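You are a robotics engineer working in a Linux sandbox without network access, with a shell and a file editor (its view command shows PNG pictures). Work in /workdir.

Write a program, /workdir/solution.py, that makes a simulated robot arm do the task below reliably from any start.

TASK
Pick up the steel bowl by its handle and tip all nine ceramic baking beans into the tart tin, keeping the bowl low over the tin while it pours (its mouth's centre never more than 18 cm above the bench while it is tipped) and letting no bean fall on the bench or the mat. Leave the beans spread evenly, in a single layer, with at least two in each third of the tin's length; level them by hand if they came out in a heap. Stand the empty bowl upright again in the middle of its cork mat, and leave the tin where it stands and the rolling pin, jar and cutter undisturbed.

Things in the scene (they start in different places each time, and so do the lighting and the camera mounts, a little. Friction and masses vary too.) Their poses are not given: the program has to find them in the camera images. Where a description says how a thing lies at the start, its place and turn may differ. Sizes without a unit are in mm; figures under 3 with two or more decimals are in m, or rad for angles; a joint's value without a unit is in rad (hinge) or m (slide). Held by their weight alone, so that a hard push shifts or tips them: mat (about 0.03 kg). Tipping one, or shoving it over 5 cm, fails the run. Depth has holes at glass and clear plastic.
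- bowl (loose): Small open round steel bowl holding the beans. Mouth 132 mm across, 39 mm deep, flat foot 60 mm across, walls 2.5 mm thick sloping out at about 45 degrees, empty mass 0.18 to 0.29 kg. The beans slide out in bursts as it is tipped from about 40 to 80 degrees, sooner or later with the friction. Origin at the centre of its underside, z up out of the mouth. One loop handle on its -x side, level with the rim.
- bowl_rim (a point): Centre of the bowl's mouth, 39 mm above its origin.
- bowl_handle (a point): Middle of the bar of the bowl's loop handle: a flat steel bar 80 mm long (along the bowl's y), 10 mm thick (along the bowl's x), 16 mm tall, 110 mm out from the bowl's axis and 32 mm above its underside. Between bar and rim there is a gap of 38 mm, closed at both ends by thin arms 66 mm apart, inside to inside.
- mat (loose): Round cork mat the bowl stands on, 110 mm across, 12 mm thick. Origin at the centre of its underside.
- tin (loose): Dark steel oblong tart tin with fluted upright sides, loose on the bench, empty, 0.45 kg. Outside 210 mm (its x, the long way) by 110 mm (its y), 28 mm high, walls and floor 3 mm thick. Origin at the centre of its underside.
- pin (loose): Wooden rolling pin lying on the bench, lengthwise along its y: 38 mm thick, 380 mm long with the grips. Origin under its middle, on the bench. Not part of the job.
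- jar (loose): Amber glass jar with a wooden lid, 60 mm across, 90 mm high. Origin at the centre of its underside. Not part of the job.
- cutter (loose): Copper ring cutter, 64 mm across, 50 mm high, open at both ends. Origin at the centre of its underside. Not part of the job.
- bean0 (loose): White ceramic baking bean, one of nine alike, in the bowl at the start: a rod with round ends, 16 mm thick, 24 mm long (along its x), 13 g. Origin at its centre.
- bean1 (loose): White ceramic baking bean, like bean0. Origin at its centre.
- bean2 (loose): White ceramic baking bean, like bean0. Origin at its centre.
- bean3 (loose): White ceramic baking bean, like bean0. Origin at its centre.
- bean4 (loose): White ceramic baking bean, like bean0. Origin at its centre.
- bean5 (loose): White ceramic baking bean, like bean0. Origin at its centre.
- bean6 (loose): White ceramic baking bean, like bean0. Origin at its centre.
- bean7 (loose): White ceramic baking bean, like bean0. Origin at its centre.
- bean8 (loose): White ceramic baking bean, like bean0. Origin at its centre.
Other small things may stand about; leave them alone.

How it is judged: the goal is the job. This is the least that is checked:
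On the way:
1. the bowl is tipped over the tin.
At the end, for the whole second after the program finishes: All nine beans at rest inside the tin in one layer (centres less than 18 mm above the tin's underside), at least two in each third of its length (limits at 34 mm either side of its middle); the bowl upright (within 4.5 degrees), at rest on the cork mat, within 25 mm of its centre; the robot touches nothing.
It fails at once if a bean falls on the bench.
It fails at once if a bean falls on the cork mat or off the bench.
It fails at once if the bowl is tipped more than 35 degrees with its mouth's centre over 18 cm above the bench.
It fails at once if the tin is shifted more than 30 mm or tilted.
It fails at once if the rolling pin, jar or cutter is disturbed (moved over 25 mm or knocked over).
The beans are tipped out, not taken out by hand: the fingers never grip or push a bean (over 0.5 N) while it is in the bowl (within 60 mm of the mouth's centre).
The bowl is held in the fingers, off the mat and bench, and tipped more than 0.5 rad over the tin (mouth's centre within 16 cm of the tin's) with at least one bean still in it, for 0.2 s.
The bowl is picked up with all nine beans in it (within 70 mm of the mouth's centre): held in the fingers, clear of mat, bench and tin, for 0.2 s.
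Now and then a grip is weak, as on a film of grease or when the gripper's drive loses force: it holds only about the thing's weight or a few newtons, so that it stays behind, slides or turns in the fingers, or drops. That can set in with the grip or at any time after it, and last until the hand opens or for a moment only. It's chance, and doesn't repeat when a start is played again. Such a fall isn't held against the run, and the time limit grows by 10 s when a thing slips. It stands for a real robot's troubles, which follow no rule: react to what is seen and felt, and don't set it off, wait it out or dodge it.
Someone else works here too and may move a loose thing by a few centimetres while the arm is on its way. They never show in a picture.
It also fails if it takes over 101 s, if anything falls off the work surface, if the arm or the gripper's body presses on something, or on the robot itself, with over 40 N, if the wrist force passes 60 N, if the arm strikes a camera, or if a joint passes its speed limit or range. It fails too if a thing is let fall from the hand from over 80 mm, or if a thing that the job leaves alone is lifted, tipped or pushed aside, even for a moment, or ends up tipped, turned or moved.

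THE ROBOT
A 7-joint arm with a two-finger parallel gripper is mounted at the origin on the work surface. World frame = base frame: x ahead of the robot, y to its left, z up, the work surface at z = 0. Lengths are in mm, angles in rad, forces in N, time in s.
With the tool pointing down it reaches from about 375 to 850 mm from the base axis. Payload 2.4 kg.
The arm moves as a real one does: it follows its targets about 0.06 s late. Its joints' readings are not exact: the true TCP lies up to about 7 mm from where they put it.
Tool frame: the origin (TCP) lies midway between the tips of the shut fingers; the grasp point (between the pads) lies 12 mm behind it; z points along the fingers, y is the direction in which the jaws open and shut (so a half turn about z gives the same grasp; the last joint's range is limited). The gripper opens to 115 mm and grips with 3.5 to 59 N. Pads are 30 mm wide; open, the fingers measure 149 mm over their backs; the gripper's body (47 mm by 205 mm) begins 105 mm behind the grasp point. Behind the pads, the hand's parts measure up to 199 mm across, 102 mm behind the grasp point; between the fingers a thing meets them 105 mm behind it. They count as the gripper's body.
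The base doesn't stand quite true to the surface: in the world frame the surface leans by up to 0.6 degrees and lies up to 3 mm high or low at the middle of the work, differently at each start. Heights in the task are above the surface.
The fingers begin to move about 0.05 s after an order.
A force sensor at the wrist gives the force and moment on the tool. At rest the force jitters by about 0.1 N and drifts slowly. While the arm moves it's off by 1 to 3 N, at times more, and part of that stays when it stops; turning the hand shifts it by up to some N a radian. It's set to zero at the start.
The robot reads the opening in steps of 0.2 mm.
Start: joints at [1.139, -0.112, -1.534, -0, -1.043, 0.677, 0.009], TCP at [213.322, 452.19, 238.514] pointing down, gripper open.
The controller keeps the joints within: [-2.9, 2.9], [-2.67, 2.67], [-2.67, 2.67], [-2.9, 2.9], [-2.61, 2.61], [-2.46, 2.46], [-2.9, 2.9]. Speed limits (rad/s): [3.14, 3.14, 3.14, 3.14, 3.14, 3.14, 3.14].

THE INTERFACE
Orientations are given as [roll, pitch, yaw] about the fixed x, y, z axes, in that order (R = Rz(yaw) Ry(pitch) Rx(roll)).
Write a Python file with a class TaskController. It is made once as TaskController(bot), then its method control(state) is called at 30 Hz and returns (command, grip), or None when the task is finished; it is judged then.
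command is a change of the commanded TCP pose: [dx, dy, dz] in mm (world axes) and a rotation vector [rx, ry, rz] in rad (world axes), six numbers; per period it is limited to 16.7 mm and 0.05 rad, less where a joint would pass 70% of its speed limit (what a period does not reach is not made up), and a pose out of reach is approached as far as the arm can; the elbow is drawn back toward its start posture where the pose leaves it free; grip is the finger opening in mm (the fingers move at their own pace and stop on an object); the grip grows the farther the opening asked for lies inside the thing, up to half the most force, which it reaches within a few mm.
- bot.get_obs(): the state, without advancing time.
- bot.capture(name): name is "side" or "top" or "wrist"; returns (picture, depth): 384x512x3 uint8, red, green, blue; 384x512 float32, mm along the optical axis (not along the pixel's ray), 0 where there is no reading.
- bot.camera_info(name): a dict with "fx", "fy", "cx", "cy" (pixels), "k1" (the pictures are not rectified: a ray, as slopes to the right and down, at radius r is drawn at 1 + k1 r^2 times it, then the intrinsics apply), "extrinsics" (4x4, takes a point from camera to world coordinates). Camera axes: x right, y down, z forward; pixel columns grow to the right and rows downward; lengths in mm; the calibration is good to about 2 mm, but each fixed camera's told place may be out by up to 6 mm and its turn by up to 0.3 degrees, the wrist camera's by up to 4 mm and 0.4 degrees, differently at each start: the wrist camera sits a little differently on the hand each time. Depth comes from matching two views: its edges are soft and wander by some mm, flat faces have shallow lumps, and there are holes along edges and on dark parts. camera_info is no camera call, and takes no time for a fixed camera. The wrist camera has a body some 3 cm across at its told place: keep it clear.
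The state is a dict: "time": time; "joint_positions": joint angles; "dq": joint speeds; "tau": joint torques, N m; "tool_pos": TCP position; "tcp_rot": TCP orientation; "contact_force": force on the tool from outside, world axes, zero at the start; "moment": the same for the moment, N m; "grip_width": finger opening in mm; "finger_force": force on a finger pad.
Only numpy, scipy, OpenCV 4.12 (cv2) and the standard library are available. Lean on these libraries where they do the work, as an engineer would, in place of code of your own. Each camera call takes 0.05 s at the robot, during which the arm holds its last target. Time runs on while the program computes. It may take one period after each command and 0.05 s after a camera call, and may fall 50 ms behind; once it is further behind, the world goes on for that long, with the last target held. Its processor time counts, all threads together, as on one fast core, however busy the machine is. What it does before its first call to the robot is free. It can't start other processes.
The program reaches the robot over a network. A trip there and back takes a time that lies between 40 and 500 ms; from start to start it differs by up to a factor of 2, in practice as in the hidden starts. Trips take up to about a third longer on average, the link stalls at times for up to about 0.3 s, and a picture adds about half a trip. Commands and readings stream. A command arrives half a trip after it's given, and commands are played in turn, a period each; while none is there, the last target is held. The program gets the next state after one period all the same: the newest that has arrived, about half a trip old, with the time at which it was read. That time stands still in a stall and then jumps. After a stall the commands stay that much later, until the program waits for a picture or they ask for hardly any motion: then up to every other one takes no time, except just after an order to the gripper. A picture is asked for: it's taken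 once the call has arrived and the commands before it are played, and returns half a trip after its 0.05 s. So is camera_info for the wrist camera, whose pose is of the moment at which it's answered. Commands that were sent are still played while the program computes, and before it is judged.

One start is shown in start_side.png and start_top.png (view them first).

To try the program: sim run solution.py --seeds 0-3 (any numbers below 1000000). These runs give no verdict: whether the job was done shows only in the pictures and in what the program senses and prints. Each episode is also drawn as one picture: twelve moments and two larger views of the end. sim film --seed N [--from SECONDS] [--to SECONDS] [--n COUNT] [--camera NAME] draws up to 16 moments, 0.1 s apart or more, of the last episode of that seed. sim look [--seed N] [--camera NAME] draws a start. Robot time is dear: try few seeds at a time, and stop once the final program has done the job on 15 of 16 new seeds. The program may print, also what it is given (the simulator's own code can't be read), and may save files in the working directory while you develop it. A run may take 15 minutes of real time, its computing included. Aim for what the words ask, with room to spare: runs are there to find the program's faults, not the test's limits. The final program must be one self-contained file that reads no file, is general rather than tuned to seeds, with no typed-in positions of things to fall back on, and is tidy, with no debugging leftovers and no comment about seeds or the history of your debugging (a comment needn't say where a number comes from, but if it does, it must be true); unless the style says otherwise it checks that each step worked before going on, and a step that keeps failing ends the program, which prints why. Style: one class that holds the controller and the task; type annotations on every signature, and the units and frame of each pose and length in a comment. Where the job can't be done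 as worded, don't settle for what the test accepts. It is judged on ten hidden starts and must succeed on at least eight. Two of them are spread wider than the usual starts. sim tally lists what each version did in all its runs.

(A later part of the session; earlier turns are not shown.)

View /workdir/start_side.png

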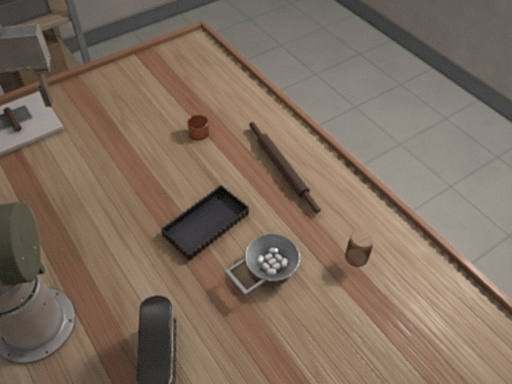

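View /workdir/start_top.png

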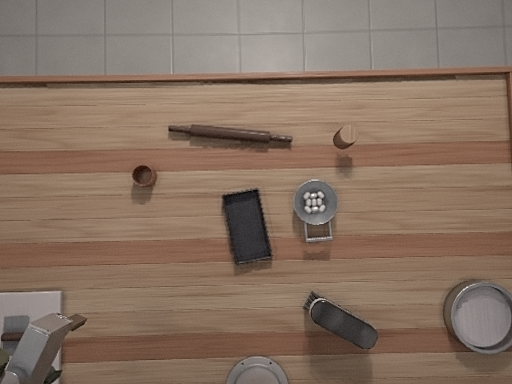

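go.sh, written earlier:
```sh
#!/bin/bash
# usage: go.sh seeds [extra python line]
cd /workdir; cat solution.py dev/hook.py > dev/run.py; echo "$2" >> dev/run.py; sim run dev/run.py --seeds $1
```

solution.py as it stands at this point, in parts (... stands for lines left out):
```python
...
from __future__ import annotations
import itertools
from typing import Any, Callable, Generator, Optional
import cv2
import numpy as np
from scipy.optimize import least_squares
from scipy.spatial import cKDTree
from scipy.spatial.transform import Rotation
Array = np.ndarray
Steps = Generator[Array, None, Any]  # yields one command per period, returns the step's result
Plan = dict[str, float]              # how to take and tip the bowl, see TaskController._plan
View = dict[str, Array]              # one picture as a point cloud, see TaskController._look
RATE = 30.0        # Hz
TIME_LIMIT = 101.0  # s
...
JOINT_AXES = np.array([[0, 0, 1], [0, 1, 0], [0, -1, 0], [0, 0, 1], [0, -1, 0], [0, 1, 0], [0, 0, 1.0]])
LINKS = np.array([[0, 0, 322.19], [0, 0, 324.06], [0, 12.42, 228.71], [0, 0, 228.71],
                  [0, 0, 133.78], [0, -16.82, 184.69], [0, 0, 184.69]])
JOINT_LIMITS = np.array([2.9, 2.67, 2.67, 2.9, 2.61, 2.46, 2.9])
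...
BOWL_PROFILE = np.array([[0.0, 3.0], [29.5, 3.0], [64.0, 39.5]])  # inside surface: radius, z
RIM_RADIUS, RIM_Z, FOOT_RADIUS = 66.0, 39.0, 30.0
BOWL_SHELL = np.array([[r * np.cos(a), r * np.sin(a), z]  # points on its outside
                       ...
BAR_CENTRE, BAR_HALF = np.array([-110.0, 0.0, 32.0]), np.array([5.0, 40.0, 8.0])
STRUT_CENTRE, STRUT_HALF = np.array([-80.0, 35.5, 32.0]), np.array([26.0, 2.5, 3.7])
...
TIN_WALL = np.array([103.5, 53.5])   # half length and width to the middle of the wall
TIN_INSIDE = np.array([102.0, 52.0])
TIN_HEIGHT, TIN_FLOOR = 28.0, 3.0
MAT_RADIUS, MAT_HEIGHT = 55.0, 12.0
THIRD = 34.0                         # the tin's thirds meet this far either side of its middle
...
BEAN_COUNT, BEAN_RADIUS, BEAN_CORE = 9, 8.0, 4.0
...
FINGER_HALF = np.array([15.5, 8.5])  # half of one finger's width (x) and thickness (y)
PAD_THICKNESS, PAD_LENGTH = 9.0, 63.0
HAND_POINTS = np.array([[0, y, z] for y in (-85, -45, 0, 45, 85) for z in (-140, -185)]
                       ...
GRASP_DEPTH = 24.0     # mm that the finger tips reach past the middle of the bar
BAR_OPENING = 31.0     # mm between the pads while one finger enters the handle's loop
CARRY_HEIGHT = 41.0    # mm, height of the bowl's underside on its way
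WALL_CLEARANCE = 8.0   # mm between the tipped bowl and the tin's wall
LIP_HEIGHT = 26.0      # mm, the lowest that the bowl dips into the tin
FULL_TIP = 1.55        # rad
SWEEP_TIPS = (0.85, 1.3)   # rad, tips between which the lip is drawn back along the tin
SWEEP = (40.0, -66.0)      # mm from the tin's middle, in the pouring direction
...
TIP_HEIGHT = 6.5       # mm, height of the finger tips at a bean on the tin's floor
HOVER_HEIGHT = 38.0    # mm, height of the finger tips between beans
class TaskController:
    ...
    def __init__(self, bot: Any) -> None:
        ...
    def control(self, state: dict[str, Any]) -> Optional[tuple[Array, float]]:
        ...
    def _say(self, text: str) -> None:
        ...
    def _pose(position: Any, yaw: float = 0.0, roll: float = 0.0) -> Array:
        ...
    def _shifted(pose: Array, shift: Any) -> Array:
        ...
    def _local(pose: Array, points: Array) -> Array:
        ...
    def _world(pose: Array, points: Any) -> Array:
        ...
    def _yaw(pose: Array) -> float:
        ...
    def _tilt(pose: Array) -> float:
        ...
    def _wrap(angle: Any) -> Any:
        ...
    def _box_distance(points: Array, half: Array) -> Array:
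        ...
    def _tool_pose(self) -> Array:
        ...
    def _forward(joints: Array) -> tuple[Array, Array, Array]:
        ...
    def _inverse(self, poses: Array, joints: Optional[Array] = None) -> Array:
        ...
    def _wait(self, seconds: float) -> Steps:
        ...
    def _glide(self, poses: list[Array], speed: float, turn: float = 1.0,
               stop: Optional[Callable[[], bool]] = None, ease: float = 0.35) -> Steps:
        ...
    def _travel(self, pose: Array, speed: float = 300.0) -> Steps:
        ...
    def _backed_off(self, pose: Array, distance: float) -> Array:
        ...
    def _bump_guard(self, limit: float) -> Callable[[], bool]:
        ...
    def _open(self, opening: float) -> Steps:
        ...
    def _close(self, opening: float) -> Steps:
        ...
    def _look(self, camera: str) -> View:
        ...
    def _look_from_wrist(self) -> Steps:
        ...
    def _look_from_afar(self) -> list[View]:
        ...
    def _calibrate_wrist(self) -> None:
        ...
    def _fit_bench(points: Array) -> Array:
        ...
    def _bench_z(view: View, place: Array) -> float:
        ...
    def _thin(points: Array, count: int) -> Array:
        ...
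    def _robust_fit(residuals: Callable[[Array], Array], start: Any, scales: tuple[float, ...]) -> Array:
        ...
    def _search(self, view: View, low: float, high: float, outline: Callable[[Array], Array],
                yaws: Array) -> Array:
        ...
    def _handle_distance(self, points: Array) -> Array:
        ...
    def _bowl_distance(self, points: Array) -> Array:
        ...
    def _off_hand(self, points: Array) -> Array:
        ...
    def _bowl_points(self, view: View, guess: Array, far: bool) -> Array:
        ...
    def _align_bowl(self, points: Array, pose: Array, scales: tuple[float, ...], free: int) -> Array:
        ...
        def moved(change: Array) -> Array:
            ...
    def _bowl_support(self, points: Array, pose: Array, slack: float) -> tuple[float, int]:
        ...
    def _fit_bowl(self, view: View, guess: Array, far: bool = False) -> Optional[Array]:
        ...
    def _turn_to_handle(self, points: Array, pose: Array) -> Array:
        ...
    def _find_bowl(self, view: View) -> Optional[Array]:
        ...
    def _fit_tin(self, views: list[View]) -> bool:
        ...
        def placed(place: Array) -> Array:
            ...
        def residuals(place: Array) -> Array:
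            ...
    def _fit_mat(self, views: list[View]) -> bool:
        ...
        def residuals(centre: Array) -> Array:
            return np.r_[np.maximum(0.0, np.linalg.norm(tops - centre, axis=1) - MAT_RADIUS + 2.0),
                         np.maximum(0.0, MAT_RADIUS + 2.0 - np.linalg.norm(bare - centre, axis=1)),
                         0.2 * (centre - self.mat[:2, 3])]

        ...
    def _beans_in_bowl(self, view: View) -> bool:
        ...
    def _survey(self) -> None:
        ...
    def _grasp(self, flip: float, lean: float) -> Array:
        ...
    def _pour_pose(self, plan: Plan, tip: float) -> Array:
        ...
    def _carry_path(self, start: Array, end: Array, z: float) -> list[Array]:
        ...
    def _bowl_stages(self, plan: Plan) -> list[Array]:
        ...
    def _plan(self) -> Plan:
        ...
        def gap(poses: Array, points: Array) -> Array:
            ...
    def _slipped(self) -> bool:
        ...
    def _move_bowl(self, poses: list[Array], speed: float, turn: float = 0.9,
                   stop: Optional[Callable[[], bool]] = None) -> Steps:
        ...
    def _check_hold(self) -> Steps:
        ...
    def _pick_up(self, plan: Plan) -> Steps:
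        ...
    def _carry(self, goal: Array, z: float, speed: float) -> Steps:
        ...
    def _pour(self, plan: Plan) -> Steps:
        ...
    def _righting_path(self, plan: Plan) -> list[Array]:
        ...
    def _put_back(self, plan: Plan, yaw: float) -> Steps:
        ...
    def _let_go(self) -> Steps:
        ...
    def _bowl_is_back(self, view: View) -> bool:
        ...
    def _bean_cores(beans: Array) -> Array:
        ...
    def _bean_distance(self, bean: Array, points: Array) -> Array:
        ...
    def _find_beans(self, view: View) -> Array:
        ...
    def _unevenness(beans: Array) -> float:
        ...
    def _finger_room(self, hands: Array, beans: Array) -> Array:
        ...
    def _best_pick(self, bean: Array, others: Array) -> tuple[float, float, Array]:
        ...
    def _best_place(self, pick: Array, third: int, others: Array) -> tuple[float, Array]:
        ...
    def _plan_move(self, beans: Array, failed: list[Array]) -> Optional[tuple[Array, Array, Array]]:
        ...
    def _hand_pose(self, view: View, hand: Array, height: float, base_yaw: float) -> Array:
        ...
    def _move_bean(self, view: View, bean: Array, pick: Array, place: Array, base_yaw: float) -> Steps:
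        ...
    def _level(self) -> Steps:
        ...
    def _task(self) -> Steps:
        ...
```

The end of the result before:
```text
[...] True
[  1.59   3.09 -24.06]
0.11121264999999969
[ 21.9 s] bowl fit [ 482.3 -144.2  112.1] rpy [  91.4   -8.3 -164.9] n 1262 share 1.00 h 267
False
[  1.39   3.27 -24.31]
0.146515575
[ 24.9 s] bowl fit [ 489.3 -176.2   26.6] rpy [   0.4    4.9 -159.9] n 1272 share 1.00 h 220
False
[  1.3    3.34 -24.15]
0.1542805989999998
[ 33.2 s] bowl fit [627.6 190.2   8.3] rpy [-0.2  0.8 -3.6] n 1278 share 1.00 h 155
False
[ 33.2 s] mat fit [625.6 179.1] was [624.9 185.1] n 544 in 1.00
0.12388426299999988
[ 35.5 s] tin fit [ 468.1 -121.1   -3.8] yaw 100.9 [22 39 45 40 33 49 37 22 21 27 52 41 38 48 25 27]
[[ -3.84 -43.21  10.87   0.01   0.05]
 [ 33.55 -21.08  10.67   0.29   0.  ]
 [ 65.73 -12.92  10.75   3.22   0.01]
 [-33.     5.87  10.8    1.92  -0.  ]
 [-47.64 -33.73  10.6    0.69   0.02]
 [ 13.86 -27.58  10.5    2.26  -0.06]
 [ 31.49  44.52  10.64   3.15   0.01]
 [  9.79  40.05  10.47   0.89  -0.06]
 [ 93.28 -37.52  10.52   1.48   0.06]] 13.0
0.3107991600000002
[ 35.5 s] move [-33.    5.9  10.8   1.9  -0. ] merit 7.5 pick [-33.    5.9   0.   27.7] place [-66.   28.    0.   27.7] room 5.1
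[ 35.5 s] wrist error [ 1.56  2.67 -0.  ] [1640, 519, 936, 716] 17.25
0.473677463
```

```bash
cd /workdir; sed -i 's/- MAT_RADIUS + 2.0),/- MAT_RADIUS),/; s/MAT_RADIUS + 2.0 - np/MAT_RADIUS - np/' solution.py; time ./go.sh 1-3
```

```text
seed 1: ran (33.99 s, 0.36 s of it while the program computed)
  peaks (forces smoothed over 0.04 s; joint_speed as a share of its limit): {'wrist_N': 5.1, 'joint_speed': 0.43}
  printed:
    REC /workdir/data/r1815444.pkl
    [  0.1 s] bowl fit [624.9 185.1   8.6] rpy [0. 0. 0.] n 1749 share 0.95 h 123
    [  0.1 s] tin fit [ 486.  -103.9   -2.1] yaw 122.9 [15 16 26 20 23 31 12  8 11 18 35 25 18 35 21 16]
    [  0.5 s] wrist error [ 1.47  2.69 -0.01] [1545, 497, 958, 621] 17.34
    [  0.5 s] plan {'side': -1.0, 'heading': 0.0, 'skew': 0.0, 'raise': 0.0, 'flip': -1.0, 'lean': 0.65} cost [1.77 2.8  3.28 3.59] {'joint range': 1.84, 'reach': 2.8, 'own base': 2.78, 'wrist height': 1.17, 'hand': 1.19, 'bowl': 1.93}
    [  2.5 s] bowl fit [630.  176.7  10.3] rpy [ 0.1  0.7 -2. ] n 1214 share 1.00 h 140
    [  3.9 s] bowl fit [628.5 176.8   7.7] rpy [-0.1  1.  -1.7] n 1300 share 1.00 h 215
    [  7.1 s] bowl fit [624.8 177.8  33.4] rpy [-0.3  3.6 -1.1] n 1252 share 1.00 h 294
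    [  7.1 s] bar in tool [  1.1   1.4 -25.6] rot [-142.8   -1.6  -92. ] w 9.8 ff 29.8
    [ 10.9 s] bowl fit [ 500.3 -125.4   39. ] rpy [ 2.000e-01 -1.000e-01 -1.468e+02] n 1275 share 1.00 h 238
    [ 10.9 s] bar in tool [  1.2   1.2 -25.5] rot [-142.6   -1.5  -92.1] w 9.8 ff 29.8
    [ 11.1 s] bowl fit [ 495.8 -118.1   39.3] rpy [ 2.000e-01 -1.000e-01 -1.468e+02] n 2193 share 0.98 h 86
    [ 11.1 s] shift top [ 4.4 -7.3 -0.3]
    [ 11.3 s] bowl fit [ 501.7 -124.4   35.3] rpy [ 2.000e-01 -1.000e-01 -1.468e+02] n 1392 share 0.97 h 22
    [ 11.3 s] shift side [-1.4 -1.   3.7]
    [ 11.3 s] tin fit [ 491.7 -112.7   -1.2] yaw 122.9 [ 23 257 442 176  52  97  68  41  27  43 106  74  63  91  39  32]
    [ 11.3 s] tip 0.0 0.68
    [ 13.4 s] bowl fit [ 511.  -142.4   45.5] rpy [  39.2   -0.3 -147.9] n 1230 share 0.99 h 262
    [ 13.4 s] bar in tool [  1.    1.3 -25.3] rot [-142.5   -1.   -91.5] w 9.8 ff 29.6
    [ 13.4 s] tip 0.68 1.55
    [ 19.6 s] bowl fit [ 548.2 -201.9   88. ] rpy [ 8.750e+01  1.000e-01 -1.471e+02] n 1298 share 1.00 h 302
    [ 19.6 s] bar in tool [  1.3   1.2 -25.3] rot [-143.7   -1.3  -91.3] w 9.8 ff 29.5
    [ 19.6 s] tip 1.55 0.0
    [ 22.3 s] bowl fit [ 534.3 -176.3   37.4] rpy [  -0.2    0.8 -146.9] n 1243 share 1.00 h 233
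    [ 22.3 s] bar in tool [  1.    1.3 -25.2] rot [-143.9   -1.8  -91.8] w 9.8 ff 29.6
    [ 22.5 s] bowl fit [ 532.2 -174.8   38.5] rpy [  -0.2    0.8 -146.9] n 2079 share 0.94 h 72
    [ 22.5 s] shift top [ 2.1 -1.4 -1.1]
    [ 22.7 s] bowl fit [ 536.4 -175.7   35.7] rpy [  -0.2    0.8 -146.9] n 1364 share 0.89 h 24
    [ 22.7 s] shift side [-2.  -0.6  1.7]
    [ 22.7 s] mat fit [631.8 182.9] was [624.9 185.1] n 723 in 1.00
    [ 26.4 s] bowl fit [632.2 183.7  37.9] rpy [-0.   0.2 -1.2] n 1213 share 1.00 h 280
    [ 26.4 s] bar in tool [  1.    1.2 -25.3] rot [-144.    -1.9  -91.9] w 9.8 ff 29.6
    [ 26.4 s] mat fit [628.3 179.6] was [631.8 182.9] n 514 in 1.00
    [ 30.5 s] bowl fit [631.9 178.6   9.3] rpy [-0.   0.7 -1.9] n 1320 share 1.00 h 180
    [ 30.5 s] mat fit [630.2 180.9] was [628.3 179.6] n 566 in 1.00
    [ 32.5 s] tin fit [ 489.3 -110.8   -3.1] yaw 122.8 [19 34 53 39 33 54 40 29 18 31 50 38 35 48 32 24]
    [ 32.5 s] beans 9 uneven 24.0 x [26. 28. 39. 41. 51. 66. 81. 90. 91.] h [10.6 10.5 10.5 10.5 10.4 10.5 10.6 10.3 10.4]
seed 2: ran (70.23 s, 0.94 s of it while the program computed)
  peaks (forces smoothed over 0.04 s; joint_speed as a share of its limit): {'wrist_N': 8.25, 'joint_speed': 0.47}
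  printed:
    REC /workdir/data/r1815370.pkl
    [  0.2 s] bowl fit [ 566.4 -300.8   13.2] rpy [0. 0. 0.] n 1757 share 0.95 h 6
    [  0.2 s] tin fit [617.2  30.9   5.1] yaw 140.7 [13 16 33 26 20 29 12 10  9 15 31 21 19 28 19 15]
    [  0.6 s] wrist error [ 2.91 -0.27  0.82] [1593, 446, 826, 712] 16.95
    [  0.6 s] plan {'side': -1.0, 'heading': 3.141592653589793, 'skew': 0.0, 'raise': 0.0, 'flip': 1.0, 'lean': 0.65} cost [1.15 1.28 2.15 2.27] {'joint range': 1.02, 'reach': 3.63, 'own base': 1.72, 'wrist height': 1.42, 'hand': inf, 'bowl': 2.23}
    [  4.3 s] bowl fit [ 559.9 -301.8    9.7] rpy [  0.2   0.3 -45.6] n 1247 share 1.00 h 70
    [  5.8 s] bowl fit [ 557.7 -302.5    7.6] rpy [  0.1   0.6 -45.6] n 1242 share 1.00 h 70
    [  9.1 s] bowl fit [ 555.6 -302.    33.8] rpy [ -0.6   1.5 -46.2] n 1207 share 1.00 h 78
    [  9.1 s] bar in tool [  1.   -0.8 -22.8] rot [-143.5   -1.    90. ] w 9.8 ff 29.5
    [ 12.0 s] bowl fit [598.1  48.1  48.8] rpy [-0.1  0.  50.5] n 1222 share 1.00 h 71
    [ 12.0 s] bar in tool [  1.   -0.9 -23.3] rot [-143.5   -1.2   90. ] w 9.8 ff 29.5
    [ 12.2 s] bowl fit [603.1  50.4  55.3] rpy [-0.1  0.  50.5] n 1972 share 0.97 h 45
    [ 12.2 s] shift top [-5.  -2.4 -6.4]
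    [ 12.4 s] bowl fit [610.1  58.1  46.3] rpy [-0.1  0.  50.5] n 1802 share 0.88 h 32
    [ 12.4 s] shift side [-12.  -10.    2.5]
    [ 12.4 s] tin fit [610.3  27.4  -3.8] yaw 140.7 [102 118 126   6   0   8   9   0   0   0  14 149 117 255 137  90]
    [ 12.4 s] tip 0.0 0.68
    [ 14.6 s] bowl fit [580.6  49.6  36.5] rpy [39.3 -0.2 50.6] n 1208 share 0.80 h 83
    [ 14.6 s] bar in tool [  1.   -0.7 -22.6] rot [-143.5   -0.7   90.1] w 9.8 ff 29.6
    [ 14.6 s] tip 0.68 1.55
    [ 20.9 s] bowl fit [530.1  94.9  88.6] rpy [87.8 -0.1 50.6] n 1213 share 1.00 h 78
    [ 20.9 s] bar in tool [  0.7  -0.8 -22.4] rot [-144.3   -0.7   90.2] w 9.8 ff 29.5
    [ 20.9 s] tip 1.55 0.0
    [ 23.6 s] bowl fit [550.5  75.   37.7] rpy [-0.1  0.2 50.7] n 1220 share 1.00 h 81
    [ 23.6 s] bar in tool [  0.8  -0.8 -22.3] rot [-144.4   -0.8   89.8] w 9.8 ff 29.5
    [ 23.8 s] bowl fit [551.4  76.   44.5] rpy [-0.1  0.2 50.7] n 1917 share 0.95 h 64
    [ 23.8 s] shift top [-0.9 -1.  -6.8]
    [ 24.0 s] bowl fit [549.1  77.3  35.7] rpy [-0.1  0.2 50.7] n 1912 share 0.87 h 45
    [ 24.0 s] shift side [ 1.4 -2.3  2.1]
    [ 24.0 s] mat fit [ 563.3 -309.2] was [ 566.4 -300.8] n 1307 in 1.00
    [ 26.9 s] bowl fit [ 564.3 -307.4   35.2] rpy [ -0.1   0.2 -45.8] n 1234 share 1.00 h 81
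    [ 26.9 s] bar in tool [  0.7  -0.9 -22.4] rot [-144.4   -0.9   89.8] w 9.8 ff 29.5
    [ 31.1 s] bowl fit [ 563.3 -309.4    8.5] rpy [  0.3   0.5 -45.9] n 1209 share 1.00 h 85
    [ 31.1 s] mat fit [ 561.4 -306.5] was [ 563.3 -309.2] n 643 in 1.00
    [ 34.6 s] tin fit [613.1  29.9  -3.7] yaw 140.4 [25 37 49 41 37 49 37 23 23 27 50 38 40 52 32 18]
    [ 34.6 s] beans 9 uneven 46.0 x [-94. -91. -82. -66. -63. -61. -38. -35. -32.] h [10.6 10.3 10.6 10.5 10.3 10.3 10.4 10.6 10.3]
    [ 34.6 s] move [-38.2 -25.2  10.4   2.6   0. ] merit 6.0 pick [-35.2 -28.2   0.   34.6] place [ 2.  28.   0.  34.6] room 8.5
    [ 37.0 s] taken True w 22.0 ff 29.5
    [ 38.8 s] placed w 22.0 ff 29.6
    [ 40.6 s] tin fit [613.9  30.2  -2.3] yaw 140.7 [20 38 51 34 33 47 31 31 18 28 52 37 40 52 34 22]
    [ 40.6 s] beans 9 uneven 24.0 x [-94. -92. -82. -66. -63. -61. -43. -21.   1.] h [10.6 10.3 10.5 10.4 10.4 10.4 10.6 10.2 10.2]
    [ 40.6 s] move [-42.9   8.9  10.4   2.7  -0. ] merit 4.6 pick [-37.9   4.5   1.3  32.5] place [70.  -8.   1.3 32.5] room 7.9
    [ 43.6 s] taken True w 15.0 ff 29.5
    [ 45.7 s] placed w 15.0 ff 29.5
    [ 48.4 s] tin fit [611.9  30.7  -4.1] yaw 140.6 [29 37 52 33 35 51 29 26 23 30 52 41 39 56 31 25]
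    [ 48.4 s] beans 9 uneven 13.0 x [-94. -90. -82. -66. -64. -61. -10.  -0.  67.] h [10.6 10.6 10.4 10.4 10.5 10.5 10.6 10.3 10.2]
    [ 48.4 s] move [-65.8  21.3  10.5  -0.2   0.1] merit 5.5 pick [-62.   26.8  -0.1  36. ] place [62. 28.  0. 36.] room 5.0
    [ 50.7 s] taken True w 22.2 ff 29.5
    [ 52.8 s] placed w 22.2 ff 29.5
    [ 54.8 s] tin fit [611.8  30.9  -4.3] yaw 140.6 [23 37 49 33 34 47 39 27 22 29 50 39 38 52 35 23]
    [ 54.8 s] beans 9 uneven 2.0 x [-94. -91. -82. -64. -57. -11.   1.  62.  67.] h [10.6 10.5 10.6 10.5 10.4 10.6 10.2 10.2 10.1]
    [ 54.8 s] move [-63.5   1.5  10.2   1.1  -0. ] merit 2.6 pick [-63.5  -1.5  -1.6  35.1] place [ -2.  -28.    0.   35.1] room 4.8
    [ 58.0 s] taken True w 21.4 ff 29.5
    [ 60.5 s] placed w 21.4 ff 29.5
    [ 62.4 s] tin fit [611.2  30.7  -4.5] yaw 140.6 [24 30 47 32 33 46 28 19 20 32 53 40 36 55 34 24]
    [ 62.4 s] beans 9 uneven 1.0 x [-94. -91. -82. -57. -11.  -2.   0.  62.  68.] h [10.6 10.4 10.5 10.4 10.5 10.3 10.2 10.2 10.4]
    [ 62.4 s] move [-56.7  44.1  10.5   0.1  -0. ] merit 1.5 pick [-56.7  33.6   0.   30. ] place [ 66. -32.   0.  30.] room 3.2
    [ 64.5 s] taken True w 22.3 ff 29.5
    [ 66.9 s] placed w 22.3 ff 29.5
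    [ 68.8 s] tin fit [610.7  29.5  -4.1] yaw 139.6 [25 41 48 33 38 50 39 19 25 32 51 40 39 53 28 24]
    [ 68.8 s] beans 9 uneven 0.0 x [-94. -90. -80. -11.  -2.   1.  62.  67.  68.] h [10.6 10.5 10.3 10.6 10.5 10.3 10.2 10.3 10.1]
seed 3: ran (36.44 s, 0.35 s of it while the program computed)
  peaks (forces smoothed over 0.04 s; joint_speed as a share of its limit): {'wrist_N': 5.72, 'joint_speed': 0.38}
  printed:
    REC /workdir/data/r1815374.pkl
    [  0.2 s] bowl fit [ 596.4 -185.9   10.7] rpy [0. 0. 0.] n 1877 share 0.95 h 61
    [  0.2 s] tin fit [488.2 166.2  -1. ] yaw 70.2 [ 8 16 23 14 27 30 27 11 14 22 33 28 21 38 13 13]
    [  0.5 s] wrist error [ 0.2  -0.16 -0.72] [1579, 505, 587, 676] 17.51
    [  0.5 s] plan {'side': 1.0, 'heading': 3.141592653589793, 'skew': 0.0, 'raise': 0.0, 'flip': 1.0, 'lean': 0.65} cost [1.18 2.2  2.37 2.47] {'joint range': 2.27, 'reach': 2.77, 'own base': 3.37, 'wrist height': 1.48, 'hand': 1.24, 'bowl': 2.12}
    [  4.2 s] bowl fit [ 594.2 -180.2    5.6] rpy [ 0.3 -0.  23.9] n 1234 share 1.00 h 125
    [  5.6 s] bowl fit [ 592.8 -181.9    3.8] rpy [-0.4  0.1 23.4] n 1271 share 1.00 h 133
    [  8.9 s] bowl fit [ 591.  -183.5   30.1] rpy [-0.2  2.2 22.9] n 1202 share 1.00 h 191
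    [  8.9 s] bar in tool [  0.5  -0.3 -25.4] rot [142.9  -1.3  91.7] w 9.8 ff 29.8
    [ 12.8 s] bowl fit [496.7 190.2  38.6] rpy [1.000e-01 2.000e-01 1.601e+02] n 1233 share 0.99 h 165
    [ 12.8 s] bar in tool [  0.3  -0.3 -25.6] rot [142.9  -1.4  91.8] w 9.8 ff 29.8
    [ 13.0 s] bowl fit [498.1 186.2  44.7] rpy [1.000e-01 2.000e-01 1.601e+02] n 2107 share 0.91 h 71
    [ 13.0 s] shift top [-1.5  4.  -6.1]
    [ 13.2 s] bowl fit [502.5 189.8  38.2] rpy [1.000e-01 2.000e-01 1.601e+02] n 1911 share 0.91 h 82
    [ 13.2 s] shift side [-5.9  0.4  0.3]
    [ 13.2 s] tin fit [488.5 170.9  -4.7] yaw 69.9 [ 33  50 108  65 109 235 224 157 102  24   8  28  34  68  44  37]
    [ 13.2 s] tip 0.0 0.68
    [ 15.6 s] bowl fit [499.3 203.6  40.5] rpy [-38.9  -0.3 161.2] n 1235 share 0.92 h 173
    [ 15.6 s] bar in tool [  0.2  -0.2 -25.5] rot [143.   -1.   90.5] w 9.8 ff 29.6
    [ 15.6 s] tip 0.68 1.55
    [ 21.8 s] bowl fit [523.8 271.6  84.9] rpy [-87.8   0.8 160.2] n 1250 share 0.97 h 190
    [ 21.8 s] bar in tool [  0.1   0.1 -25.6] rot [144.1  -1.2  89.7] w 9.8 ff 29.5
    [ 21.8 s] tip 1.55 0.0
    [ 24.5 s] bowl fit [515.8 242.5  33.6] rpy [  0.    0.8 159.5] n 1205 share 0.97 h 160
    [ 24.5 s] bar in tool [ -0.1   0.2 -25.2] rot [144.1  -1.6  90.4] w 9.8 ff 29.6
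    [ 24.7 s] bowl fit [514.3 243.8  37.2] rpy [  0.    0.8 159.5] n 2081 share 0.95 h 68
    [ 24.7 s] shift top [ 1.5 -1.3 -3.6]
    [ 25.0 s] bowl fit [515.8 242.5  32.8] rpy [  0.    0.8 159.5] n 1746 share 0.90 h 64
    [ 25.0 s] shift side [-0.   0.   0.9]
    [ 25.0 s] mat fit [ 590.4 -179.5] was [ 596.4 -185.9] n 1664 in 0.99
    [ 28.7 s] bowl fit [ 590.6 -180.3   34.1] rpy [-0.   0.2 22.9] n 1233 share 0.97 h 181
    [ 28.7 s] bar in tool [  0.    0.1 -25.4] rot [144.   -1.7  90.5] w 9.8 ff 29.6
    [ 28.7 s] mat fit [ 588.3 -176.5] was [ 590.4 -179.5] n 507 in 1.00
    [ 32.7 s] bowl fit [ 588.8 -176.5    3.1] rpy [-0.1  0.1 22.4] n 1285 share 1.00 h 151
    [ 32.7 s] mat fit [ 588.3 -177. ] was [ 588.3 -176.5] n 548 in 1.00
    [ 35.0 s] tin fit [487.2 167.2  -7.2] yaw 70.4 [26 38 46 35 35 47 33 23 22 26 52 41 39 52 29 25]
    [ 35.0 s] beans 9 uneven 46.0 x [-93. -89. -70. -66. -65. -61. -59. -42. -41.] h [10.5 10.7 10.6 10.5 10.3 10.4 10.5 10.6 10.3]
seed 1 drawn, picture: /workdir/pics/film_5_1.png
seed 2 drawn, picture: /workdir/pics/film_5_2.png
seed 3 drawn, picture: /workdir/pics/film_5_3.png
3 run

real	3m58.475s
user	0m0.081s
sys	0m0.012s
```

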